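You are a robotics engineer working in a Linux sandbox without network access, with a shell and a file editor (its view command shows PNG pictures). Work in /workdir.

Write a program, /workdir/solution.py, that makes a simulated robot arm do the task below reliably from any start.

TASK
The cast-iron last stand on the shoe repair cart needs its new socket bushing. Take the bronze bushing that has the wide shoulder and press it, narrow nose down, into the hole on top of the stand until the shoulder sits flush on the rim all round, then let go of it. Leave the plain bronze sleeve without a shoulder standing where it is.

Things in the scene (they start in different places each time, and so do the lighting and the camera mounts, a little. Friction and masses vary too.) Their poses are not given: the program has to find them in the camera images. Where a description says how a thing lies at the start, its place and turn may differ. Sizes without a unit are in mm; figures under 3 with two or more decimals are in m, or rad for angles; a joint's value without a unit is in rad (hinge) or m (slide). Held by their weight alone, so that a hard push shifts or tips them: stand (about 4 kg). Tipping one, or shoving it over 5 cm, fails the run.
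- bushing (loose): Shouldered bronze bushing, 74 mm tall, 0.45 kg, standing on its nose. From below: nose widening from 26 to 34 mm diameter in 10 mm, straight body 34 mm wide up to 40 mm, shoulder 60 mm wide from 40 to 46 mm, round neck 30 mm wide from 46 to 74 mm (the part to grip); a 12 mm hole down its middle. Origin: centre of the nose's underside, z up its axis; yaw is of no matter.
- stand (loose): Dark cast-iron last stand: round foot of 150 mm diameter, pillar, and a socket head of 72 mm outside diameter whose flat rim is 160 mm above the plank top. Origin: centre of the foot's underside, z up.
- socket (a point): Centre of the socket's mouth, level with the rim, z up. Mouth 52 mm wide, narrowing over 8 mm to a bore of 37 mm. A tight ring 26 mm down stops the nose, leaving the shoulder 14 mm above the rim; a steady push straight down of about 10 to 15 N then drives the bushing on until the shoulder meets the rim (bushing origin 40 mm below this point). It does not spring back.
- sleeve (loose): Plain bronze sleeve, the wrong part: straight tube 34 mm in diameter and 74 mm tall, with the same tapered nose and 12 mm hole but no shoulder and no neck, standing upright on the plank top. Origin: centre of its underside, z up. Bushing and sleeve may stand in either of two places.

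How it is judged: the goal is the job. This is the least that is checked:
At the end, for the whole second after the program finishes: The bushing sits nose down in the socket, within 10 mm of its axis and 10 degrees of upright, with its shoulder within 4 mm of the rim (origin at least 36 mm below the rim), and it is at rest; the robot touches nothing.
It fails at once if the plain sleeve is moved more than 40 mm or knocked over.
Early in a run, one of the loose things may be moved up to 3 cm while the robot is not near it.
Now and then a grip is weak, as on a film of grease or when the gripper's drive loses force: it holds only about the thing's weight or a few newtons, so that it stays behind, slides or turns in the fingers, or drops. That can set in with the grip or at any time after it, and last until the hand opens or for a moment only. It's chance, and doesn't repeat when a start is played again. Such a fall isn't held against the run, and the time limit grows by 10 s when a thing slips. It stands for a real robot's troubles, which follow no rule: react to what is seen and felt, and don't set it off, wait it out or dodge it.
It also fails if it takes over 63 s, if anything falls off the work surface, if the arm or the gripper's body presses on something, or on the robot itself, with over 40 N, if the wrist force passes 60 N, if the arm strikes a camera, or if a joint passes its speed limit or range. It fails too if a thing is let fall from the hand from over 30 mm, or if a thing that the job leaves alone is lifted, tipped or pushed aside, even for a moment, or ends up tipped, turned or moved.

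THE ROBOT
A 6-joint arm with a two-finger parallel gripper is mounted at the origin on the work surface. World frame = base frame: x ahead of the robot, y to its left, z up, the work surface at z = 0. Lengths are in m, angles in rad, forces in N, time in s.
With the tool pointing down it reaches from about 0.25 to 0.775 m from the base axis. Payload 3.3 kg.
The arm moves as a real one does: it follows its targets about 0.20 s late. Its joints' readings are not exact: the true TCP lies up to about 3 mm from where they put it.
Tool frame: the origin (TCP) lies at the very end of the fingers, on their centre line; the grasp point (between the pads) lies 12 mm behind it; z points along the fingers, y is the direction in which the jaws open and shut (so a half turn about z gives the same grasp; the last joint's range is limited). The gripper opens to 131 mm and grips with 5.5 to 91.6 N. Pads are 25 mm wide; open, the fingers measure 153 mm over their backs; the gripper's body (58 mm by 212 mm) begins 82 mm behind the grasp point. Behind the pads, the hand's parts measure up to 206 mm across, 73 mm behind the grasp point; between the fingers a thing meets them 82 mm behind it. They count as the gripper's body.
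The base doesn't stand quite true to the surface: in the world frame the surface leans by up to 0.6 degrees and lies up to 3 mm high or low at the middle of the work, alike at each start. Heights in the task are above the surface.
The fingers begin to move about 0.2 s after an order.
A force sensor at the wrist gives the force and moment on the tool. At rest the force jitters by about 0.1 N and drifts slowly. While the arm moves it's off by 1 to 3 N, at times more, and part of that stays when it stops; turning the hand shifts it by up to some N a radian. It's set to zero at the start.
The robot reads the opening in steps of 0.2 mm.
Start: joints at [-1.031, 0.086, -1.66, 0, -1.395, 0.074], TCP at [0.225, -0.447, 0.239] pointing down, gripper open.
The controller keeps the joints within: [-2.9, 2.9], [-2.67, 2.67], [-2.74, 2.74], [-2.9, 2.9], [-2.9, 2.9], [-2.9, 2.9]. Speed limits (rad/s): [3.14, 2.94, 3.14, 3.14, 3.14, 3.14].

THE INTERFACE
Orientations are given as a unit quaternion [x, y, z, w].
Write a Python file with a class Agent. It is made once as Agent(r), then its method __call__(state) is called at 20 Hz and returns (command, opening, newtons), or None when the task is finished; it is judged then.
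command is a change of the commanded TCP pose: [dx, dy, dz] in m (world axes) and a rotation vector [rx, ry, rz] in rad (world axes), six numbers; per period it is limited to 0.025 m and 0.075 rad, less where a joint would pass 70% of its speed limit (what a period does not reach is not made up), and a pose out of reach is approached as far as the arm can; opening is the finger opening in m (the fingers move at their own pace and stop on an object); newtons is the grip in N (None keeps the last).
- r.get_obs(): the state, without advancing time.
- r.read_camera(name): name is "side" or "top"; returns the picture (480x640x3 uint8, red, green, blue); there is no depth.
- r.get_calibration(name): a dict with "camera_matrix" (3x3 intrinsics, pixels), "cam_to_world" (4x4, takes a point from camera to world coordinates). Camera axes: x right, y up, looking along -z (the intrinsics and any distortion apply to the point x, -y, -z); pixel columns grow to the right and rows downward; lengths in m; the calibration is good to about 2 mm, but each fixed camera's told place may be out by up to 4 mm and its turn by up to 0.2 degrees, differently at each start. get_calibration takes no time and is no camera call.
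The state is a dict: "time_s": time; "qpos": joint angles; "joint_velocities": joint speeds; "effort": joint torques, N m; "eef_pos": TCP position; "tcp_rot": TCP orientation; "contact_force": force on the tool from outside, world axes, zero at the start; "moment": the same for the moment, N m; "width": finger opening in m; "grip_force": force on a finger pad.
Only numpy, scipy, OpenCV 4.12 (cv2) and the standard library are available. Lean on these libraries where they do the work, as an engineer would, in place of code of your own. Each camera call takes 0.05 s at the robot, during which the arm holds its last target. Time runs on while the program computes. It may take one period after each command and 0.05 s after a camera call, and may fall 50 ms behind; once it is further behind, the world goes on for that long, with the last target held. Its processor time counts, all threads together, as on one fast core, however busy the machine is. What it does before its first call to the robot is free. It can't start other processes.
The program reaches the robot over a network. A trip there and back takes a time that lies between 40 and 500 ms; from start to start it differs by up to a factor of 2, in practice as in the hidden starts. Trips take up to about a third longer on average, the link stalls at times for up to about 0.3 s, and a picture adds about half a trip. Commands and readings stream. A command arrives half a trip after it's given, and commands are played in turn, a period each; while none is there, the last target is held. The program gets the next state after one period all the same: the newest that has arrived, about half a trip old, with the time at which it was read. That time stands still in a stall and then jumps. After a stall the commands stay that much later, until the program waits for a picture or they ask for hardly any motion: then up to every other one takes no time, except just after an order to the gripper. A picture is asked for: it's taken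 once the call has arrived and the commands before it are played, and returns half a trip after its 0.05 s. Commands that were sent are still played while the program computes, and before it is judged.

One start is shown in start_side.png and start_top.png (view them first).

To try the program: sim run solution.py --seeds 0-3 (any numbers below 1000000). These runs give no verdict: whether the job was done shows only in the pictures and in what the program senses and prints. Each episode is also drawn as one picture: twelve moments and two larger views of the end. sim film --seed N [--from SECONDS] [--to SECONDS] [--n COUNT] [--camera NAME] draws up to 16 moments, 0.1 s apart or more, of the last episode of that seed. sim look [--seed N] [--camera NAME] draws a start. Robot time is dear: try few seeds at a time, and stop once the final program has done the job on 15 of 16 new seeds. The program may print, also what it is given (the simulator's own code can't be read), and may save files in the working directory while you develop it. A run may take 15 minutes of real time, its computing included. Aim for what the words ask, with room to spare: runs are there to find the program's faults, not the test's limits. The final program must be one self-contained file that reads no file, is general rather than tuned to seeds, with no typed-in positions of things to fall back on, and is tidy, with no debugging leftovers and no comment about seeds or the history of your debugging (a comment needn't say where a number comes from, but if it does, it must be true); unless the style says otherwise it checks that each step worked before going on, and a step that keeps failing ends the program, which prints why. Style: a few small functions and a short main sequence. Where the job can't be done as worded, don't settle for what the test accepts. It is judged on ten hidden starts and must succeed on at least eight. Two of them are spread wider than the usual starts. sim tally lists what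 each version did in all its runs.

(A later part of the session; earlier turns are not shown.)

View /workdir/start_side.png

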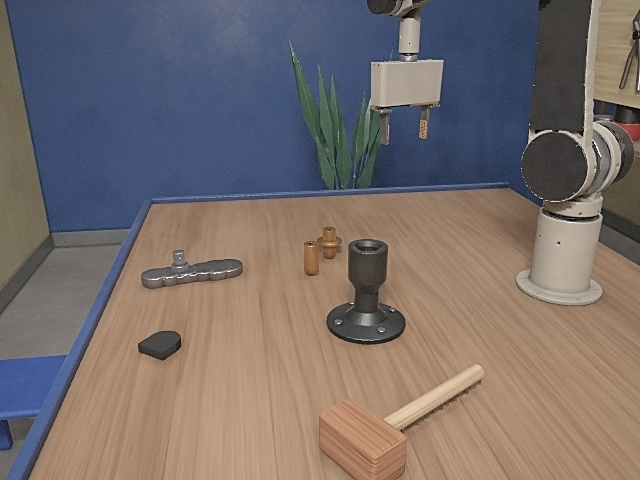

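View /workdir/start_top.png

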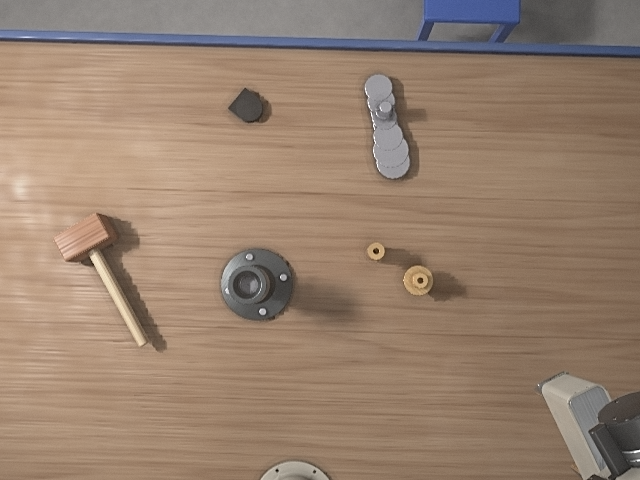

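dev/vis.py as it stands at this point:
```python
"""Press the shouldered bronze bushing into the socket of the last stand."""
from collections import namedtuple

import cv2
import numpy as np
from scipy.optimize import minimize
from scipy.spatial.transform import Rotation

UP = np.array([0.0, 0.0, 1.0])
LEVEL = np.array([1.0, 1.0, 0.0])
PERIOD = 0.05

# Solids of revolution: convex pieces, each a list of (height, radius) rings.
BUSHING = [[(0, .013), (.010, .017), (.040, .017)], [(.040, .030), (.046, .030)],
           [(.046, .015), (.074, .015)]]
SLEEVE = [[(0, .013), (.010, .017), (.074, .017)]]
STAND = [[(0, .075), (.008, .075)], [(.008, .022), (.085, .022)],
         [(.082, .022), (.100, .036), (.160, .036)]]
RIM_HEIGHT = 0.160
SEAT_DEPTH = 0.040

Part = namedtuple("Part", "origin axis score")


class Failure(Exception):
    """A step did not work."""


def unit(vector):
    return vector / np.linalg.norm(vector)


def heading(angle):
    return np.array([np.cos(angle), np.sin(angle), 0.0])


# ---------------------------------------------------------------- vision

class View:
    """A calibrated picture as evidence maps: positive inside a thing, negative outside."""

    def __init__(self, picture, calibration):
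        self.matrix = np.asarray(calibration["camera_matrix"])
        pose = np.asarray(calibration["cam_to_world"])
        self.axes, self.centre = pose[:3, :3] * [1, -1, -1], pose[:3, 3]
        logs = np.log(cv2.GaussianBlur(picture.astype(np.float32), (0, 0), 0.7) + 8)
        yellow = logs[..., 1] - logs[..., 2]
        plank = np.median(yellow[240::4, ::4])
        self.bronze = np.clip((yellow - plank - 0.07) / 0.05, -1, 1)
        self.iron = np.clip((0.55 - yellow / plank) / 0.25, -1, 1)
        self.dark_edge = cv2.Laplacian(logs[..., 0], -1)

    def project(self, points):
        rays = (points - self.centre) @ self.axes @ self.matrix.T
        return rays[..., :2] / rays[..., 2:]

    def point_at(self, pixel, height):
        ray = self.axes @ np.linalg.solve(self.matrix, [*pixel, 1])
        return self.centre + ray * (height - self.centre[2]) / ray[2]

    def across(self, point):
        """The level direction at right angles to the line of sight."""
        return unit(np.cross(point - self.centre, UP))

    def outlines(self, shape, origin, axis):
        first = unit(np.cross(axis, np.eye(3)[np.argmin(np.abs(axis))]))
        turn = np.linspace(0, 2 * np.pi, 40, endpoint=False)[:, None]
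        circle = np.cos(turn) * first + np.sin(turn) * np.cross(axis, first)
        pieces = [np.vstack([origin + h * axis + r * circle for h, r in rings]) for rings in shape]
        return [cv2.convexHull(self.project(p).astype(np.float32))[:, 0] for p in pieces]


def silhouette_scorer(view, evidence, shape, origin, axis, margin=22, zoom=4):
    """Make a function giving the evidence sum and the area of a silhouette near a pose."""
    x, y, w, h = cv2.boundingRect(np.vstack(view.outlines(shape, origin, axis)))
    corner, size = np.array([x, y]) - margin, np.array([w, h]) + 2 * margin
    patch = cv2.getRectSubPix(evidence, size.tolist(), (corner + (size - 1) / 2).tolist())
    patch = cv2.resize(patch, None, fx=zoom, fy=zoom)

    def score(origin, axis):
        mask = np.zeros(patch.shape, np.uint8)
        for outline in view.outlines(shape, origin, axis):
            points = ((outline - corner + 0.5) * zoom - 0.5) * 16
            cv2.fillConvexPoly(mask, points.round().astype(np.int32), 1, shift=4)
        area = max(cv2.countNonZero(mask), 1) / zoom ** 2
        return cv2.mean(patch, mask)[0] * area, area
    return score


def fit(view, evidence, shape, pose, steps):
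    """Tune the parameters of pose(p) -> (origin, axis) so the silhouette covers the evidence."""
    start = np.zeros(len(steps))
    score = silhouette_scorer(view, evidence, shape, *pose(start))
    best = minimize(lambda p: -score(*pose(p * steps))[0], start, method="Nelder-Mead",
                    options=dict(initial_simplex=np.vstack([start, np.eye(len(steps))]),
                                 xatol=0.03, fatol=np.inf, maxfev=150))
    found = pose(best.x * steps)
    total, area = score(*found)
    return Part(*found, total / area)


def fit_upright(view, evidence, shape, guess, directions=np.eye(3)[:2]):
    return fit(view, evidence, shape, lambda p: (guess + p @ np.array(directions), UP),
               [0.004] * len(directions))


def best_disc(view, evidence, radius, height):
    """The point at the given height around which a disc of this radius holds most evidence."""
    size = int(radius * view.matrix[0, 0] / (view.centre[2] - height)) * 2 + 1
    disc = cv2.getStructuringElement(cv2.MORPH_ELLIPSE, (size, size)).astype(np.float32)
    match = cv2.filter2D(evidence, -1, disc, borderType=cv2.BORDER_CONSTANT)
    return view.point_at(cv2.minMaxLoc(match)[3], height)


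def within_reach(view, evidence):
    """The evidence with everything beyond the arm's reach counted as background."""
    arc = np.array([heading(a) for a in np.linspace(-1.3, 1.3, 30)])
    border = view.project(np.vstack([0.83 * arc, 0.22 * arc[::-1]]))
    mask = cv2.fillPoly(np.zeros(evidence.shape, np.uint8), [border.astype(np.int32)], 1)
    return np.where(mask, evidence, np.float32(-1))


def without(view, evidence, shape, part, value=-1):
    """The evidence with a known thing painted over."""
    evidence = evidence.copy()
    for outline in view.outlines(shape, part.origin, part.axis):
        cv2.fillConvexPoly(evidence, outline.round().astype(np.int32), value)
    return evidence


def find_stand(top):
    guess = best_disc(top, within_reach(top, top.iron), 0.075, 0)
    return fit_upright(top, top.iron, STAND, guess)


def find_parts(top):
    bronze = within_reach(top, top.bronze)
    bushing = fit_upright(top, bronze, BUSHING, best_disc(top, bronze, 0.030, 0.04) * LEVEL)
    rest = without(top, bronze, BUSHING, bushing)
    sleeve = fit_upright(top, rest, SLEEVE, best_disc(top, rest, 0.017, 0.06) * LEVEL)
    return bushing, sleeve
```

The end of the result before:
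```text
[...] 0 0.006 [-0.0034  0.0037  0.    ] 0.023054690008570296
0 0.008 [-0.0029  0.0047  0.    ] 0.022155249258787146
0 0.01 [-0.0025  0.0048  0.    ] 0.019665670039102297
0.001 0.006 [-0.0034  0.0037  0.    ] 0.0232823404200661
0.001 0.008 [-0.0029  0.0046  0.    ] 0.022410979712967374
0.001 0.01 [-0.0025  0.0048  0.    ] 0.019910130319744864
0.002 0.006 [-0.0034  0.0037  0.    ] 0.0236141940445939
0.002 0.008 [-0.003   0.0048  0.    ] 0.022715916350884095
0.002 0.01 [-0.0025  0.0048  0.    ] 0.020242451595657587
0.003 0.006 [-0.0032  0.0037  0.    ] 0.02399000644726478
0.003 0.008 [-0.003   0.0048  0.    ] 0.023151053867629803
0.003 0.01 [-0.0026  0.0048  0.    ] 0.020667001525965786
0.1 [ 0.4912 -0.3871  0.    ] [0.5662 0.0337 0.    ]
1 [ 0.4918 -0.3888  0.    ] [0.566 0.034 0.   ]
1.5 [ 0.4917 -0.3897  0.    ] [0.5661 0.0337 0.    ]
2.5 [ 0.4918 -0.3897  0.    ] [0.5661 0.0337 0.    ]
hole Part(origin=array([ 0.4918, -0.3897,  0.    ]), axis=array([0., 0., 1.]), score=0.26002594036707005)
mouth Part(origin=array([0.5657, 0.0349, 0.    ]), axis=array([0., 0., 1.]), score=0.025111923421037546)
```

```bash
cd /workdir; python3 - <<'E'
s=open('dev/vis.py').read()
s=s.replace("""STAND = [[(0, .075), (.008, .075)], [(.008, .022), (.085, .022)],
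         [(.082, .022), (.100, .036), (.160, .036)]]""","""STAND = [[(0, .075), (.006, .075)], [(.006, .022), (.082, .022)],
         [(.082, .022), (.100, .036), (.157, .036), (.160, .033)]]""")
s=s.replace("self.bronze = np.clip((yellow - plank - 0.07) / 0.05, -1, 1)","self.bronze = cv2.GaussianBlur(np.clip((yellow - plank - 0.07) / 0.06, -1, 1), (0, 0), 1.5)")
open('dev/vis.py','w').write(s)
E
cat > dev/mot.py <<'E'


# ---------------------------------------------------------------- motion

def tool_rotation(jaws, pointing=-UP):
    return Rotation.from_matrix(np.column_stack([np.cross(jaws, pointing), jaws, pointing]))


class Arm:
    def __init__(self, robot):
        self.robot = robot
        self.state = robot.get_obs()
        self.opening, self.grip = self.state["width"], 40
        self.adopt_pose()

    tcp = property(lambda self: np.array(self.state["eef_pos"]))
    force = property(lambda self: np.array(self.state["contact_force"]))
    time = property(lambda self: self.state["time_s"])

    def adopt_pose(self):
        self.target, self.rotation = self.tcp, Rotation.from_quat(self.state["tcp_rot"])

    def look(self, camera):
        return View(self.robot.read_camera(camera), self.robot.get_calibration(camera))

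    def step(self, shift=np.zeros(3), turn=np.zeros(3)):
        self.target = self.target + shift
        self.rotation = Rotation.from_rotvec(turn) * self.rotation
        yield np.concatenate([shift, turn]), self.opening, self.grip

    def wait(self, seconds):
        for _ in range(round(seconds / PERIOD)):
            yield from self.step()

    def settle(self):
        yield from self.wait(0.2)
        for _ in range(40):
            if np.linalg.norm(self.tcp - self.target) < 0.003 and np.abs(self.state["joint_velocities"]).max() < 0.01:
                break
            yield from self.step()

    def move(self, goal, rotation=None, speed=0.25):
        shift = goal - self.target
        turn = np.zeros(3) if rotation is None else (rotation * self.rotation.inv()).as_rotvec()
        way = np.linalg.norm(shift)
        seconds = max(1.57 * way / speed, 1.57 * np.linalg.norm(turn) / 1.0, 2.2 * way ** 0.5, 0.15)
        share = (1 - np.cos(np.linspace(0, np.pi, int(seconds / PERIOD) + 2))) / 2
        for part in np.diff(share):
            yield from self.step(part * shift, part * turn)


def job(arm):
    top = arm.look("top")
    bushing, sleeve = find_parts(top)
    yield from arm.move(bushing.origin + [-0.04, -0.09, 0.16], tool_rotation(heading(np.pi)))
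    yield from arm.settle()
    top = arm.look("top")
    print(bushing, sleeve)
    bushing, sleeve = find_parts(top)
    stand = find_stand(top)
    print(arm.time, bushing, sleeve, stand)
    arm.opening = 0.06
    yield from arm.move(bushing.origin + 0.10 * UP)
    yield from arm.settle()
    arm.look("side")
    yield from arm.move(bushing.origin + 0.051 * UP, speed=0.06)
    yield from arm.settle()
    arm.look("side")
    arm.opening = 0
    yield from arm.wait(1.2)
    yield from arm.move(arm.target * LEVEL + 0.24 * UP)
    yield from arm.move(stand.origin + 0.236 * UP)
    yield from arm.settle()
    side = arm.look("side")
    s2 = fit_upright(side, side.dark_edge, STAND, stand.origin)
    u = side.across(s2.origin)
    held = fit_upright(side, side.bronze, BUSHING, s2.origin + 0.185 * UP, [u, UP])
    print(arm.time, s2, held, arm.tcp)
    yield from arm.move(arm.target + u * ((s2.origin - held.origin) @ u) - 0.02 * UP)
    yield from arm.settle()
    zero = arm.force
    while arm.target[2] > 0.155:
        f = arm.force - zero
        if np.linalg.norm(f) > 25:
            break
        yield from arm.step(-UP * (0.012 if arm.target[2] > 0.19 else 0.005) * PERIOD)
    yield from arm.wait(1)
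    arm.look("side")
    arm.opening = 0.06
    yield from arm.wait(1)
    yield from arm.move(arm.target + 0.06 * UP)
    yield from arm.settle()
    side = arm.look("side")
    s2 = fit_upright(side, side.dark_edge, STAND, stand.origin)
    print(s2, fit_upright(side, side.bronze, BUSHING[1:], s2.origin + 0.125 * UP, [u, UP]))


class Agent:
    def __init__(self, r):
        self.arm = Arm(r)
        self.steps = job(self.arm)

    def __call__(self, state):
        self.arm.state = state
        return next(self.steps, None)
E
cat > dev/log.py <<'E'

import pickle as _p, time as _t
np.set_printoptions(precision=4, suppress=True, linewidth=200)
_A = Agent
class _R:
    def __init__(s, r, L): s.r, s.L = r, L
    def get_obs(s): return s.r.get_obs()
    def get_calibration(s, n): return s.r.get_calibration(n)
    def read_camera(s, n):
        im = s.r.read_camera(n); s.L['im'].append((len(s.L['st']), n, im)); return im
class Agent(_A):
    def __init__(s, r):
        s.L = dict(st=[], im=[], cal={n: r.get_calibration(n) for n in ('top', 'side')})
        super().__init__(_R(r, s.L)); s.f = '/workdir/dev/L_%d.pkl' % (_t.time_ns() // 1000 % 10**10); print(s.f)
        s.n = 0; s.h = open(s.f, 'wb'); _p.dump(('cal', s.L['cal']), s.h)
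    def __call__(s, st):
        out = super().__call__(st)
        s.L['st'].append(0)
        _p.dump(('st', (dict(st), s.arm.target.copy(), out)), s.h)
        while s.L['im']: _p.dump(('im', s.L['im'].pop(0)), s.h)
        s.h.flush()
        return out
E
cat > dev/rd.py <<'E'
import pickle,sys,numpy as np
np.set_printoptions(precision=2,suppress=True,linewidth=200)
def load(f):
    L=dict(st=[],im=[],cal=[]); h=open(f,'rb')
    while True:
        try: k,v=pickle.load(h)
        except Exception: break
        L[k].append(v)
    L['cal']=L['cal'][0]; return L
if __name__=='__main__':
    L=load(sys.argv[1]); a,b,k=float(sys.argv[2]),float(sys.argv[3]),int(sys.argv[4])
    for s,t,o in L['st'][::k]:
        if a<=s['time_s']<=b: print('%.2f'%s['time_s'],(s['eef_pos']*1e3).round(1),((t-s['eef_pos'])*1e3).round(1),s['contact_force'].round(1),s['moment'],'w%.1f g%.1f v%.3f'%(s['width']*1e3,s['grip_force'],abs(s['joint_velocities']).max()), s['qpos'] if len(sys.argv)>5 else '')
E
cat dev/vis.py dev/mot.py dev/log.py > dev/run.py; sim run dev/run.py --seeds 1; python3 dev/rd.py $(ls -t dev/L_*|head -1) 0 60 3
```

```text
seed 1: ran (25.25 s, 0.06 s of it while the program computed)
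  peaks (forces smoothed over 0.04 s; joint_speed as a share of its limit): {'wrist_N': 27.78, 'joint_speed': 0.24}
  printed:
    /workdir/dev/L_8232676598.pkl
    Part(origin=array([ 0.5427, -0.2837,  0.    ]), axis=array([0., 0., 1.]), score=0.5146312006797317) Part(origin=array([ 0.4967, -0.1354,  0.    ]), axis=array([0., 0., 1.]), score=0.22919253275866272)
    2.5833 Part(origin=array([ 0.5423, -0.2838,  0.    ]), axis=array([0., 0., 1.]), score=0.5343947093627273) Part(origin=array([ 0.4967, -0.1355,  0.    ]), axis=array([0., 0., 1.]), score=0.22029531682339884) Part(origin=array([0.6393, 0.0698, 0.    ]), axis=array([0., 0., 1.]), score=0.9693782044201472)
    11.6 Part(origin=array([0.6419, 0.0666, 0.    ]), axis=array([0., 0., 1.]), score=0.024709889357989987) Part(origin=array([0.6391, 0.0667, 0.1847]), axis=array([0., 0., 1.]), score=0.5424663812121912) [0.6392 0.069  0.2364]
    Part(origin=array([0.642, 0.066, 0.   ]), axis=array([0., 0., 1.]), score=0.02459130686604011) Part(origin=array([0.6408, 0.066 , 0.1172]), axis=array([0., 0., 1.]), score=0.45412506493496657)
seed 1 drawn, picture: /workdir/pics/film_3_1.png
1 run
0.00 [ 224.5 -446.5  238.1] [ 0.5  0.1 -0.1] [0. 0. 0.] [0. 0. 0.] w131.2 g0.0 v0.002 
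0.33 [ 224.5 -446.5  238.1] [ 7.5  2.  -2.1] [ 0.  -0.1 -0.1] [ 0.   -0.01  0.  ] w131.2 g0.0 v0.002 
0.48 [ 224.5 -446.5  238.1] [22.7  5.9 -6.4] [0. 0. 0.] [-0.   -0.    0.01] w131.2 g0.0 v0.021 
0.62 [ 226.2 -445.6  238.1] [ 43.2  10.9 -12.6] [-0.6  0.1 -0.2] [-0.02  0.05  0.01] w131.2 g0.0 v0.157 
0.78 [ 236.9 -442.3  235.7] [ 60.5  14.9 -18.1] [-0.4  0.  -0.5] [-0.01  0.04  0.01] w131.2 g0.0 v0.340 
0.93 [ 254.8 -437.6  230.4] [ 74.7  18.6 -21.7] [-1.2 -0.  -0.3] [-0.01  0.04  0.  ] w131.2 g0.0 v0.504 
1.08 [ 278.9 -431.4  223.7] [ 84.7  21.4 -24.6] [-1.5  0.1  0.6] [-0.01  0.03  0.  ] w131.2 g0.0 v0.631 
1.23 [ 308.3 -423.9  215.5] [ 89.5  22.8 -26.1] [-0.7  0.3  0.2] [-0.    0.03 -0.  ] w131.2 g0.0 v0.717 
1.38 [ 340.9 -415.5  206.4] [ 89.   22.7 -26. ] [0.7 0.5 0.7] [-0.    0.01 -0.  ] w131.2 g0.0 v0.749 
1.53 [ 374.8 -406.6  196.9] [ 83.   21.2 -24.3] [-0.8  0.5  0.2] [ 0. -0.  0.] w131.2 g0.0 v0.734 
1.68 [ 407.9 -398.   187.5] [ 72.2  18.4 -21.2] [-0.4  0.1 -0. ] [ 0.01 -0.03 -0.  ] w131.2 g0.0 v0.648 
1.82 [ 435.8 -390.5  179.6] [ 59.4  14.8 -17.5] [0.2 0.7 1.3] [ 0.01 -0.02 -0.  ] w131.2 g0.0 v0.577 
1.98 [ 463.2 -383.3  171.9] [ 39.    9.5 -11.8] [-0.5  0.   0.2] [ 0.01 -0.04 -0.  ] w131.2 g0.0 v0.463 
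2.12 [ 482.2 -378.1  166.4] [20.5  4.5 -6.4] [-0.4  1.  -0. ] [ 0.01 -0.05 -0.01] w131.2 g0.0 v0.329 
2.27 [ 495.  -374.9  162.6] [ 7.7  1.3 -2.6] [0.7 0.1 0.3] [ 0.02 -0.04 -0.01] w131.2 g0.0 v0.185 
2.42 [ 501.1 -373.7  160.8] [ 1.6  0.1 -0.8] [-0.2 -0.2 -0.2] [ 0.01 -0.02 -0.01] w131.2 g0.0 v0.050 
2.58 [ 502.3 -373.6  160.8] [ 0.9  1.  -1.4] [-0.6  0.1 -0. ] [ 0.    0.   -0.01] w131.2 g0.0 v0.010 
3.05 [ 502.8 -373.9  160.4] [  6.5  15.1 -10.4] [-0.7 -0.1 -0.1] [ 0.   -0.   -0.01] w131.2 g0.0 v0.001 
3.22 [ 503.1 -373.7  160.5] [ 17.4  40.3 -27.3] [-0.8 -0.2 -0.2] [-0.02  0.04 -0.  ] w131.2 g0.0 v0.027 
3.37 [ 508.3 -369.1  158.2] [ 24.1  62.8 -43.2] [-1.2 -1.6  0.6] [-0.09  0.01 -0.02] w116.6 g0.0 v0.148 
3.52 [ 515.2 -349.3  143.9] [ 25.4  61.7 -41.3] [-2.8 -0.9  0.3] [-0.04  0.03 -0.  ] w82.7 g0.0 v0.280 
3.67 [ 526.  -322.8  127. ] [ 16.3  39.  -27. ] [-1.1  0.2 -1. ] [ 0.02 -0.   -0.01] w61.3 g0.0 v0.313 
3.82 [ 536.  -299.1  111.2] [  6.3  15.3 -11.2] [ 0.5  0.6 -0.8] [ 0.07 -0.03 -0.01] w60.1 g0.0 v0.223 
3.97 [ 541.  -286.7  102.4] [ 1.4  3.  -2.4] [-0.5  0.7 -1.5] [ 0.07 -0.02 -0.01] w60.1 g0.0 v0.076 
4.12 [ 542.3 -284.8  101.1] [-0.   1.1 -1.1] [-0.4 -0.   0. ] [ 0.01 -0.   -0.02] w60.1 g0.0 v0.019 
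4.53 [ 542.3 -284.3  100.6] [-0.   0.5 -1.3] [-0.6 -0.1 -0.1] [ 0.01  0.01 -0.01] w60.1 g0.0 v0.002 
4.68 [ 542.4 -284.2  100.6] [-0.   0.4 -4.9] [-0.5 -0.1 -0.2] [ 0.01  0.   -0.01] w60.1 g0.0 v0.003 
4.83 [ 542.5 -284.1  100.3] [ -0.1   0.3 -10.9] [-0.6 -0.1  0.2] [ 0.01 -0.   -0.01] w60.1 g0.0 v0.013 
4.97 [ 542.5 -284.1   98.3] [ -0.2   0.4 -16.9] [-0.6 -0.5  0.5] [ 0.01  0.01 -0.  ] w60.1 g0.0 v0.042 
5.13 [ 542.4 -284.1   93.2] [ -0.1   0.3 -20.7] [-0.1 -0.   0.4] [ 0.   -0.   -0.01] w60.1 g0.0 v0.071 
5.28 [ 542.4 -284.1   86.5] [ -0.    0.4 -22.4] [-0.7 -0.4 -0.2] [ 0.01 -0.   -0.01] w60.1 g0.0 v0.093 
5.43 [ 542.4 -284.    78.2] [ -0.    0.3 -21. ] [-0.3 -0.3 -0.4] [ 0.   -0.   -0.01] w60.1 g0.0 v0.107 
5.58 [ 542.3 -284.    70. ] [  0.    0.3 -17.4] [ 0.1 -0.  -0. ] [ 0.   -0.   -0.01] w60.1 g0.0 v0.103 
5.73 [ 542.2 -284.    61.8] [  0.1   0.2 -10.8] [-0.7  0.4 -0.1] [-0.    0.   -0.01] w60.1 g0.0 v0.087 
5.88 [ 542.3 -284.    56.1] [ 0.1  0.3 -5.1] [-0.6 -0.2 -0.2] [ 0. -0. -0.] w60.1 g0.0 v0.062 
6.03 [ 542.3 -284.    52.6] [ 0.   0.3 -1.6] [-0.6 -0.4  0.1] [ 0.01  0.   -0.01] w60.1 g0.0 v0.025 
6.45 [ 542.5 -284.1   51.7] [-0.2  0.3 -0.7] [-0.6 -0.2 -0. ] [ 0.    0.   -0.01] w60.1 g0.0 v0.003 
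6.60 [ 542.5 -284.1   51.7] [-0.2  0.3 -0.7] [-0.6 -0.   0. ] [ 0.  0. -0.] w60.1 g0.0 v0.003 
6.74 [ 542.4 -284.    51.5] [-0.1  0.3 -0.5] [-0.6 -0.3  0.2] [ 0.   -0.   -0.01] w59.7 g0.0 v0.006 
6.90 [ 542.7 -284.1   51.4] [-0.4  0.3 -0.4] [ 1.8 -0.8  1.7] [-0.07 -0.43  0.01] w30.9 g0.7 v0.022 
7.05 [ 542.6 -284.1   51.2] [-0.2  0.3 -0.2] [-1.  -0.2  2.2] [-0.02  0.23 -0.02] w29.4 g39.4 v0.002 
7.19 [ 542.6 -284.1   51.2] [-0.3  0.3 -0.2] [-1.2 -0.2  2.3] [-0.03  0.23 -0.01] w29.4 g39.4 v0.002 
7.35 [ 542.6 -284.    51.2] [-0.3  0.3 -0.2] [-1.1 -0.3  2.3] [-0.03  0.23 -0.01] w29.4 g39.4 v0.002 
7.50 [ 542.6 -284.    51.2] [-0.2  0.3 -0.2] [-1.1 -0.1  2.4] [-0.03  0.23 -0.01] w29.4 g39.4 v0.003 
7.64 [ 542.6 -284.    51.3] [-0.3  0.3  2.9] [-1.1 -0.2  2.3] [-0.03  0.23 -0.01] w29.4 g39.4 v0.002 
7.79 [ 542.6 -284.1   51.2] [-0.3  0.3 19.3] [-1.1 -0.2  2.3] [-0.03  0.23 -0.01] w29.4 g39.4 v0.002 
7.95 [ 542.6 -284.1   51.3] [-0.3  0.3 47. ] [-1.  -0.2  2.3] [-0.03  0.23 -0.01] w29.4 g39.4 v0.001 
8.10 [ 538.7 -281.9   54.6] [ 3.6 -1.8 78.6] [-1.9  0.7 -6.5] [ 0.12  0.1  -0.01] w29.4 g39.5 v0.227 
8.25 [ 540.2 -282.6   78. ] [ 2.1 -1.2 92. ] [-1.4  0.  -5.4] [ 0.02 -0.03 -0.01] w29.4 g39.5 v0.326 
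8.39 [ 542.  -283.4  108.6] [ 0.3 -0.4 94.5] [-0.4 -0.5 -4.5] [ 0.04 -0.01 -0.01] w29.4 g39.5 v0.421 
8.54 [ 542.2 -283.4  143.6] [ 0.2 -0.3 83.7] [-0.9  0.6 -5.7] [ 0.03  0.   -0.  ] w29.4 g39.5 v0.461 
8.69 [ 542.6 -283.6  179.2] [-0.2 -0.2 60. ] [-0.7 -0.4 -5.3] [ 0.04  0.01 -0.01] w29.4 g39.5 v0.438 
8.85 [ 542.9 -283.8  211. ] [-0.1  1.6 29. ] [-0.2 -1.1 -3.7] [ 0.04  0.01 -0.01] w29.4 g39.5 v0.336 
9.00 [ 542.9 -283.8  230.7] [2.1 9.8 9.2] [-0.7 -0.5 -4. ] [0.04 0.01 0.  ] w29.4 g39.5 v0.182 
9.15 [ 542.8 -283.4  238. ] [ 6.3 24.3  1.7] [-0.6 -0.7 -3.9] [-0.01  0.02 -0.  ] w29.4 g39.5 v0.045 
9.30 [ 544.2 -279.1  239.7] [10.7 41.  -0.2] [-0.5 -0.3 -4.9] [-0.03  0.05 -0.01] w29.4 g39.5 v0.089 
9.45 [ 548.2 -268.5  241.9] [13.9 56.7 -2.8] [-0.8 -0.2 -4.4] [-0.02 -0.01 -0.  ] w29.4 g39.5 v0.159 
9.60 [ 551.  -251.2  240.8] [19.4 69.8 -1.9] [-1.2 -0.1 -4.3] [-0.03  0.03 -0.01] w29.4 g39.5 v0.225 
9.75 [ 556.9 -228.5  240. ] [22.7 80.6 -1.5] [-0.6 -0.6 -4. ] [-0.02  0.   -0.01] w29.4 g39.5 v0.290 
9.90 [ 564.8 -201.1  239.8] [24.4 88.2 -1.7] [-0.8 -1.  -4.9] [-0.    0.02 -0.01] w29.4 g39.5 v0.341 
10.05 [ 573.3 -169.9  239.5] [25.6 92.3 -1.8] [ 1.  -0.1 -3.6] [ 0.01  0.01 -0.01] w29.4 g39.5 v0.380 
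10.19 [ 581.8 -137.9  239.3] [26.5 94.5 -2.1] [-0.3  0.5 -3.4] [ 0.02 -0.02  0.  ] w29.4 g39.5 v0.398 
10.35 [ 590.1 -100.8  239.4] [26.8 89.  -2.5] [-0.1 -0.8 -4.3] [ 0.05  0.05 -0.  ] w29.4 g39.5 v0.400 
10.49 [599.9 -68.  239.5] [24.6 84.  -2.8] [ 0.6 -0.8 -5. ] [ 0.06  0.01 -0.01] w29.4 g39.5 v0.385 
10.65 [610.7 -32.9 239.1] [20.1 71.7 -2.7] [ 0.  -0.3 -5.4] [ 0.08 -0.01 -0.01] w29.4 g39.5 v0.350 
10.80 [618.8  -2.5 238.7] [16.7 58.4 -2.6] [-1.4  1.4 -5.1] [ 0.09  0.   -0.01] w29.4 g39.5 v0.303 
10.95 [626.   23.6 238.3] [12.3 42.8 -2.2] [ 0.1  1.  -3.4] [ 0.1   0.01 -0.01] w29.4 g39.5 v0.246 
11.10 [632.3  44.  237.1] [ 7.1 25.9 -1.1] [-0.7  0.1 -4.3] [ 0.11 -0.02 -0.01] w29.4 g39.5 v0.183 
11.24 [636.2  57.9 236.4] [ 3.1 12.  -0.4] [-0.4  1.  -4.4] [ 0.12 -0.02 -0.01] w29.4 g39.5 v0.120 
11.40 [638.6  66.7 236.4] [ 0.7  3.2 -0.4] [ 0.   0.2 -5.2] [ 0.11 -0.01  0.  ] w29.4 g39.5 v0.049 
11.55 [639.2  68.8 236.4] [ 0.1  1.1 -0.4] [-0.4 -0.2 -4.5] [ 0.06  0.   -0.01] w29.4 g39.5 v0.011 
11.97 [639.4  69.4 236.5] [ 1.   0.4 -8.3] [-0.4 -0.5 -4.7] [ 0.05  0.   -0.  ] w29.4 g39.5 v0.003 
12.12 [639.4  69.5 236.4] [  2.6   0.3 -19.5] [-0.3 -0.4 -4.8] [ 0.05  0.   -0.  ] w29.4 g39.5 v0.002 
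12.27 [639.6  69.6 235.1] [  2.5   0.2 -19.1] [-1.2 -0.1 -3.9] [ 0.02  0.11 -0.01] w29.4 g39.5 v0.069 
12.43 [642.   69.9 225. ] [ 0.2 -0.2 -9. ] [-0.4 -0.5 -4.3] [ 0.05 -0.02 -0.01] w29.4 g39.5 v0.113 
12.57 [641.5  69.9 217.3] [ 0.7 -0.1 -1.3] [-0.5 -0.1 -5. ] [ 0.04  0.01 -0.01] w29.4 g39.5 v0.035 
12.71 [642.1  70.  216.7] [ 0.  -0.2 -0.7] [-0.5 -0.2 -4.1] [ 0.05 -0.01 -0.01] w29.4 g39.5 v0.012 
12.88 [642.2  70.  216.5] [-0.1 -0.3 -2.3] [-0.5 -0.  -4.6] [ 0.04  0.01 -0.02] w29.4 g39.5 v0.003 
13.01 [642.2  70.  216.3] [-0.  -0.2 -3.9] [-0.6 -0.2 -4.4] [ 0.04  0.01 -0.01] w29.4 g39.5 v0.004 
13.18 [642.3  70.  215.6] [-0.1 -0.3 -5. ] [-0.6  0.1 -4.4] [ 0.05 -0.   -0.01] w29.4 g39.5 v0.021 
13.32 [642.2  70.  214.2] [-0.  -0.2 -5.4] [-0.4  0.1 -4.7] [ 0.05  0.01 -0.01] w29.4 g39.5 v0.018 
13.47 [642.3  70.  212.8] [-0.1 -0.2 -5.8] [-0.7 -0.3 -4.3] [ 0.05  0.01 -0.01] w29.4 g39.5 v0.022 
13.62 [642.2  70.  210.6] [-0.  -0.2 -5.4] [-0.3 -0.2 -4.6] [ 0.04  0.01 -0.01] w29.4 g39.5 v0.025 
13.78 [642.2  70.  208.7] [-0.  -0.3 -5.3] [-0.3 -0.2 -4.7] [ 0.04  0.   -0.  ] w29.4 g39.5 v0.025 
13.93 [642.2  70.  206.8] [-0.  -0.2 -5.2] [-0.5  0.  -4.8] [ 0.05  0.   -0.01] w29.4 g39.5 v0.023 
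14.07 [642.2  70.  205.1] [-0.1 -0.2 -5.3] [-0.4 -0.1 -4.6] [ 0.05  0.01 -0.  ] w29.4 g39.5 v0.025 
14.21 [642.2  70.  203.5] [-0.1 -0.2 -5.5] [-0.5 -0.2 -4.3] [ 0.05 -0.   -0.01] w29.4 g39.5 v0.022 
14.37 [642.2  69.7 201.6] [-0.1  0.1 -5.4] [-0.7 -0.2 -4.6] [ 0.04  0.01 -0.01] w29.4 g39.5 v0.027 
14.53 [642.2  69.5 199.7] [-0.1  0.3 -5.3] [-0.8  0.  -4.8] [ 0.04  0.   -0.01] w29.4 g39.5 v0.024 
14.68 [642.3  69.5 197.9] [-0.1  0.3 -5.3] [-0.3 -0.1 -4.8] [ 0.05  0.   -0.01] w29.4 g39.5 v0.023 
14.82 [642.2  69.5 196. ] [-0.1  0.3 -5.2] [-0.4 -0.4 -4.6] [ 0.05 -0.   -0.  ] w29.4 g39.5 v0.025 
14.97 [642.2  69.5 194.2] [-0.1  0.3 -4.9] [-0.5 -0.2 -4.5] [ 0.05  0.01 -0.01] w29.4 g39.5 v0.025 
15.12 [642.3  69.5 192.4] [-0.1  0.3 -3.8] [-0.6 -0.4 -4.6] [ 0.04  0.01 -0.01] w29.4 g39.5 v0.023 
15.27 [642.3  69.6 190.9] [-0.1  0.2 -3. ] [-0.7  1.2 -4.1] [ 0.33  0.04 -0.  ] w29.4 g39.5 v0.020 
15.43 [642.2  69.5 189.6] [-0.1  0.3 -2.5] [-0.7  1.  -4.2] [ 0.42  0.1  -0.  ] w29.4 g39.5 v0.013 
15.53 [642.2  69.5 189. ] [-0.   0.3 -2.7] [-0.9  1.4 -4.5] [ 0.44  0.11 -0.  ] w29.4 g39.5 v0.009 
15.72 [642.2  69.5 188.1] [-0.1  0.2 -2.5] [-1.   1.3 -4.6] [ 0.46  0.13 -0.01] w29.4 g39.5 v0.010 
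15.87 [642.2  69.6 187.5] [-0.1  0.2 -2.7] [-1.2  1.3 -4.4] [ 0.47  0.13 -0.01] w29.4 g39.5 v0.010 
16.02 [642.2  69.5 186.8] [-0.1  0.2 -2.7] [-1.2  1.4 -4.3] [ 0.48  0.14 -0.01] w29.4 g39.5 v0.009 
16.17 [642.2  69.6 186.1] [-0.1  0.2 -2.7] [-1.2  1.6 -4.2] [ 0.49  0.14 -0.01] w29.4 g39.5 v0.008 
16.32 [642.2  69.5 185.3] [-0.1  0.3 -2.7] [-1.1  1.6 -4.2] [ 0.5   0.15 -0.01] w29.4 g39.5 v0.010 
16.48 [642.2  69.5 184.6] [-0.1  0.2 -2.7] [-1.3  1.5 -4.4] [ 0.5   0.15 -0.  ] w29.4 g39.5 v0.010 
16.62 [642.2  69.5 183.8] [-0.1  0.2 -2.7] [-1.1  1.6 -4.2] [ 0.5   0.14 -0.01] w29.4 g39.5 v0.010 
16.77 [642.2  69.5 183. ] [-0.1  0.2 -2.7] [-1.1  1.6 -4.2] [ 0.51  0.15 -0.01] w29.4 g39.5 v0.010 
16.93 [642.3  69.6 182.9] [-0.2  0.2 -3.3] [-2.3  2.   1.8] [ 0.54  0.51 -0.03] w29.4 g39.4 v0.004 
17.07 [642.4  69.6 182.7] [-0.3  0.2 -3.9] [-3.7  2.3  8.4] [ 0.56  0.94 -0.05] w29.4 g39.3 v0.005 
17.23 [642.5  69.6 182.5] [-0.4  0.2 -4.4] [-4.4  2.6  9.7] [ 0.59  1.13 -0.05] w29.4 g39.3 v0.008 
17.37 [642.5  69.6 182. ] [-0.4  0.2 -4.7] [-4.4  2.4  9.7] [ 0.59  1.16 -0.05] w29.4 g39.3 v0.009 
17.52 [642.5  69.6 181.5] [-0.3  0.2 -4.9] [-4.4  2.6  9.9] [ 0.6   1.2  -0.05] w29.4 g39.3 v0.010 
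17.68 [642.5  69.6 180.8] [-0.4  0.2 -4.9] [-4.7  2.7 10.3] [ 0.62  1.22 -0.05] w29.4 g39.3 v0.009 
17.82 [642.5  69.6 179.9] [-0.4  0.2 -4.8] [-4.5  3.  10.2] [ 0.63  1.2  -0.05] w29.4 g39.3 v0.010 
17.98 [642.5  69.6 179.2] [-0.3  0.2 -4.9] [-4.6  2.9 10.4] [ 0.63  1.21 -0.05] w29.4 g39.3 v0.009 
18.12 [642.5  69.6 178.5] [-0.4  0.2 -4.9] [-4.5  2.9 10.4] [ 0.64  1.22 -0.05] w29.4 g39.3 v0.009 
18.27 [642.5  69.7 177.7] [-0.4  0.1 -4.9] [-4.4  3.  10.5] [ 0.66  1.21 -0.04] w29.4 g39.3 v0.013 
18.42 [642.5  69.6 177. ] [-0.4  0.1 -4.9] [-4.6  2.9 10.5] [ 0.68  1.22 -0.04] w29.4 g39.3 v0.010 
18.57 [642.5  69.6 176.2] [-0.4  0.1 -4.9] [-4.7  3.1 10.5] [ 0.7   1.23 -0.04] w29.4 g39.3 v0.011 
18.72 [642.5  69.6 175.5] [-0.4  0.1 -4.9] [-4.6  3.  10.5] [ 0.71  1.23 -0.05] w29.4 g39.3 v0.009 
18.88 [642.5  69.6 174.8] [-0.4  0.2 -4.9] [-4.7  3.2 10.6] [ 0.73  1.24 -0.04] w29.4 g39.3 v0.010 
19.02 [642.5  69.6 174. ] [-0.4  0.2 -4.9] [-4.5  3.2 10.6] [ 0.74  1.22 -0.04] w29.4 g39.3 v0.009 
19.18 [642.5  69.6 173.2] [-0.4  0.1 -4.9] [-4.7  3.1 10.6] [ 0.75  1.23 -0.03] w29.4 g39.3 v0.009 
19.32 [642.6  69.6 172.5] [-0.4  0.2 -4.9] [-4.5  3.2 10.6] [ 0.77  1.23 -0.03] w29.4 g39.3 v0.010 
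19.47 [642.6  69.6 171.8] [-0.5  0.1 -5. ] [-4.5  3.3 10.6] [ 0.78  1.21 -0.03] w29.4 g39.3 v0.009 
19.62 [642.6  69.6 171. ] [-0.4  0.1 -4.9] [-4.7  3.5 10.7] [ 0.79  1.22 -0.04] w29.4 g39.3 v0.010 
19.76 [642.6  69.6 170.4] [-0.5  0.1 -5. ] [-4.5  3.5 10.7] [ 0.81  1.22 -0.04] w29.4 g39.3 v0.009 
19.93 [642.6  69.7 169.6] [-0.5  0.1 -5. ] [-4.6  3.6 10.6] [ 0.84  1.23 -0.03] w29.4 g39.3 v0.010 
20.07 [642.7  69.6 169.4] [-0.6  0.1 -5.5] [-5.6  4.  15.7] [ 0.87  1.58 -0.06] w29.4 g39.2 v0.004 
20.22 [642.8  69.7 169.3] [-0.7  0.1 -6. ] [-6.5  4.6 19.8] [ 0.9   1.88 -0.07] w29.4 g39.2 v0.006 
20.38 [643.1  69.7 169. ] [-0.9  0.1 -5.7] [-6.7  4.3 20.8] [ 0.88  1.98 -0.08] w29.4 g39.3 v0.017 
20.52 [643.2  69.7 169. ] [-1.1  0.  -5.6] [-7.2  5.1 26.1] [ 0.95  2.21 -0.09] w29.4 g39.3 v0.007 
20.67 [643.4  69.8 168.8] [-1.3  0.  -5.4] [-6.7  5.4 26.4] [ 1.01  2.03 -0.09] w29.4 g39.6 v0.002 
20.82 [643.4  69.8 168.7] [-1.2  0.  -5.4] [-6.7  5.3 26.5] [ 1.01  2.04 -0.09] w29.4 g39.6 v0.002 
20.98 [643.4  69.8 168.8] [-1.3  0.  -5.4] [-6.6  5.3 26.5] [ 1.02  2.04 -0.09] w29.4 g39.6 v0.001 
21.12 [643.4  69.8 168.8] [-1.3 -0.  -5.4] [-6.7  5.3 26.5] [ 1.01  2.03 -0.08] w29.4 g39.6 v0.004 
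21.56 [643.4  69.8 168.7] [-1.3 -0.  -5.4] [-6.7  5.3 26.5] [ 1.01  2.03 -0.08] w29.4 g39.6 v0.002 
21.70 [643.4  69.8 168.7] [-1.3 -0.  -5.4] [-6.7  5.3 26.6] [ 1.01  2.04 -0.09] w29.4 g39.6 v0.002 
21.86 [643.6  69.7 168.4] [-1.4  0.  -5.1] [ 0.5 -0.3  2.4] [ 0.02 -0.12  0.  ] w30.1 g0.1 v0.075 
22.01 [642.7  69.6 164. ] [-0.6  0.2 -0.7] [-0.9 -0.1 -0.6] [ 0.02  0.06 -0.01] w55.6 g0.1 v0.017 
22.15 [642.5  69.5 163.5] [-0.4  0.3 -0.1] [-0.5 -0.3  0.2] [-0.    0.01 -0.01] w59.7 g0.1 v0.001 
22.31 [642.5  69.5 163.5] [-0.4  0.2 -0.2] [-0.4 -0.2  0. ] [ 0.01  0.01 -0.01] w60.1 g0.0 v0.002 
22.46 [642.5  69.5 163.5] [-0.4  0.3 -0.2] [-0.4 -0.2  0.1] [ 0.01  0.01 -0.01] w60.1 g0.0 v0.003 
22.61 [642.6  69.5 163.5] [-0.4  0.3 10.2] [-0.4 -0.2  0.2] [ 0.01  0.01 -0.01] w60.1 g0.0 v0.002 
22.76 [642.5  69.5 163.5] [-0.4  0.3 34.1] [-0.4 -0.3  0.1] [ 0.01  0.01 -0.01] w60.1 g0.0 v0.001 
22.89 [641.1  69.3 163.7] [ 1.   0.5 54.9] [ 1.7  0.5 -0.3] [ 0.08 -0.35  0.01] w60.1 g0.5 v0.124 
23.06 [639.8  69.1 178.5] [ 2.3  0.7 44.9] [-0.5 -0.1 -1.4] [ 0.01 -0.   -0.  ] w60.1 g0.0 v0.278 
23.21 [642.5  69.5 205.5] [-0.3  0.3 17.8] [ 0.6 -0.2  0.9] [ 0.01 -0.02 -0.  ] w60.1 g0.0 v0.256 
23.36 [643.2  69.6 220.8] [-1.   0.2  2.5] [-0.8 -0.4  1.4] [ 0.01 -0.01 -0.01] w60.1 g0.0 v0.091 
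23.50 [642.2  69.4 222.7] [-0.   0.3  0.6] [-0.5 -0.3 -0.2] [ 0.  0. -0.] w60.1 g0.0 v0.022
```

View /workdir/pics/film_3_1.png

```bash
cd /workdir; cat > dev/crops.py <<'E'
import sys; sys.path.insert(0,'/workdir/dev')
from rd import *; from vis import *
out=[]
for f in sys.argv[1:]:
    L=load(f)
    for i,n,im in L['im']:
        v=View(im,L['cal'][n]); p=L['st'][min(i,len(L['st'])-1)][0]['eef_pos']
        c=v.project(p-0.03*UP); 
        z=cv2.resize(cv2.getRectSubPix(im[...,::-1].copy(),(130,130),c.tolist()),None,fx=3.5,fy=3.5,interpolation=cv2.INTER_CUBIC) if n=='side' else cv2.resize(im[:,160:,::-1],(455,455))
        out.append(z)
while len(out)%4: out.append(out[0]*0)
cv2.imwrite('/tmp/a.png',np.vstack([np.hstack(out[i:i+4]) for i in range(0,len(out),4)]))
E
python3 dev/crops.py dev/L_*; cat > dev/kin.py <<'E'
import sys,glob; sys.path.insert(0,'/workdir/dev')
from rd import *
from scipy.spatial.transform import Rotation as R
import itertools
S=[s for f in glob.glob('/workdir/dev/L_*') for s,_,_ in load(f)['st'][::3]]
q=np.array([s['qpos'] for s in S]); p=np.array([s['eef_pos'] for s in S]); r=R.from_quat([s['tcp_rot'] for s in S])
E=np.eye(3); best=[]
for a4 in (0,2):
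  for sg in itertools.product((1,-1),repeat=5):
    ax=[E[2],sg[0]*E[1],sg[1]*E[1],sg[2]*E[a4],sg[3]*E[1],sg[4]*E[a4]]
    c=R.identity(len(q)); Ms=[]
    for j in range(6): c=c*R.from_rotvec(q[:,j:j+1]*ax[j]); Ms.append(c.as_matrix())
    t=c.inv()*r; best.append(((t*t.mean().inv()).magnitude().max(),a4,sg,t.mean().as_rotvec(),Ms))
best.sort(key=lambda b:b[0])
np.set_printoptions(precision=4)
for b in best[:3]:
    print(b[:4]); Ms=b[4]
    A=np.concatenate([Ms[0][:,:,[0,1,2]],Ms[1][:,:,[0,2]],Ms[2][:,:,[0,2]],Ms[4][:,:,[b[1]]]],2).reshape(len(q)*3,-1)
    x=np.linalg.lstsq(A,p.ravel(),rcond=None)[0]; print(x,abs(A@x-p.ravel()).max())
E
python3 dev/kin.py
```

View /tmp/a.png

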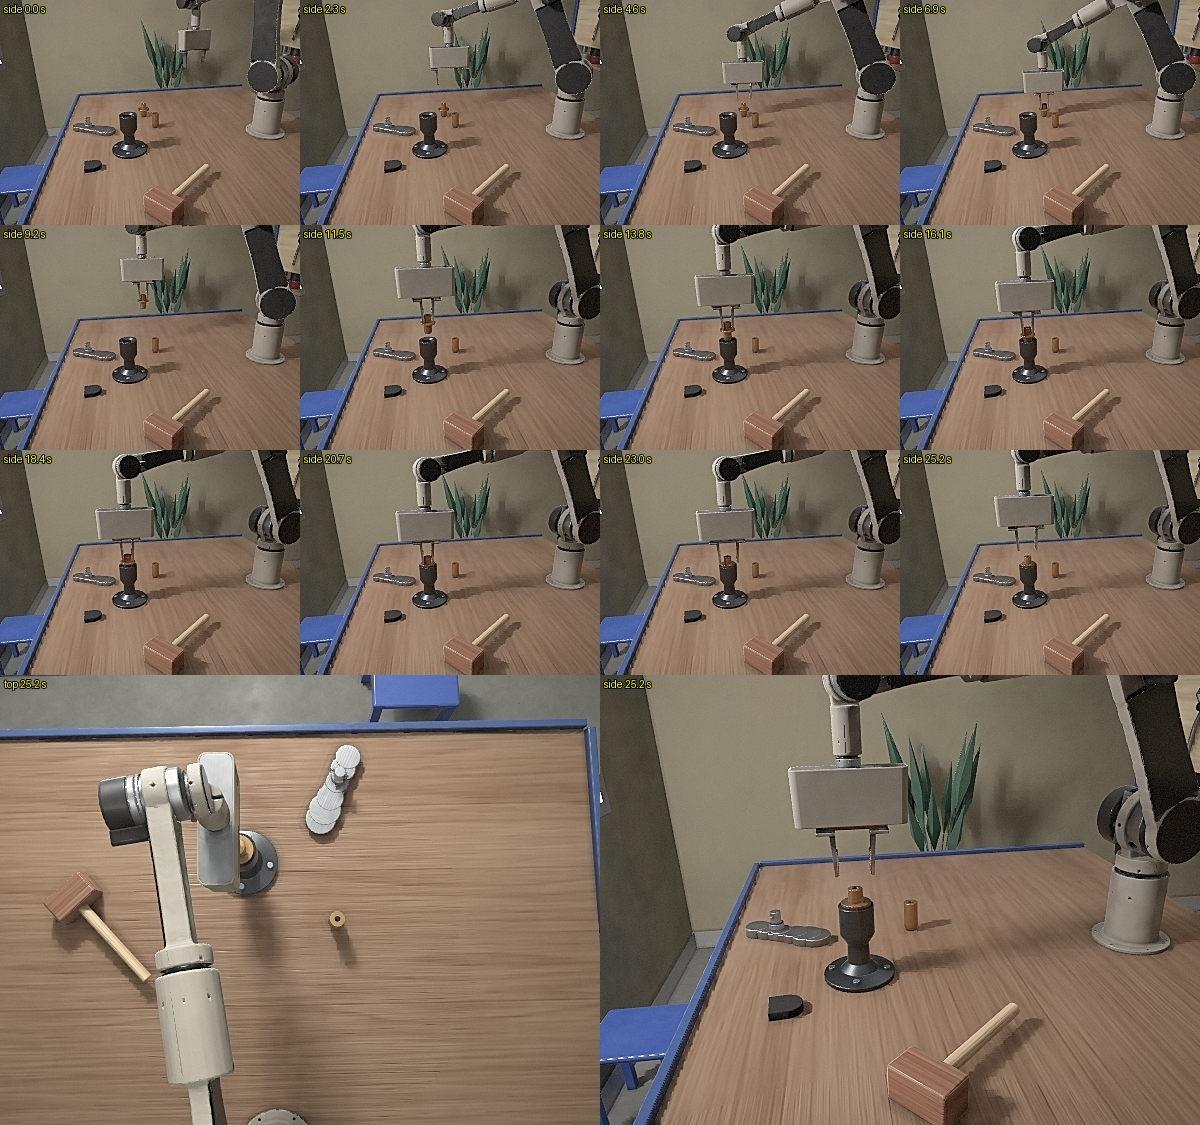

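```text
(np.float64(1.1081976486935187e-15), 2, (1, -1, 1, -1, 1), array([-0.    , -0.    ,  3.1416]))
[ 0.0002 -0.037   0.2798 -0.0002  0.3917 -0.      0.4722  0.3492] 5.4868798951231146e-05
(np.float64(0.0019163430929714689), 2, (1, -1, -1, -1, 1), array([-0.0021,  0.    ,  3.1412]))
[ 0.0002 -0.0374  0.245  -0.0002  0.3919  0.      0.4722  0.3144] 0.0006545208245481993
(np.float64(0.022326440170585726), 2, (-1, 1, 1, 1, 1), array([-0.0018,  0.0016,  3.1416]))
[ 1.1471 -0.0367 -0.3462 -0.2269 -0.3115  0.2712  0.4031 -0.7282] 0.010275199896768089
```

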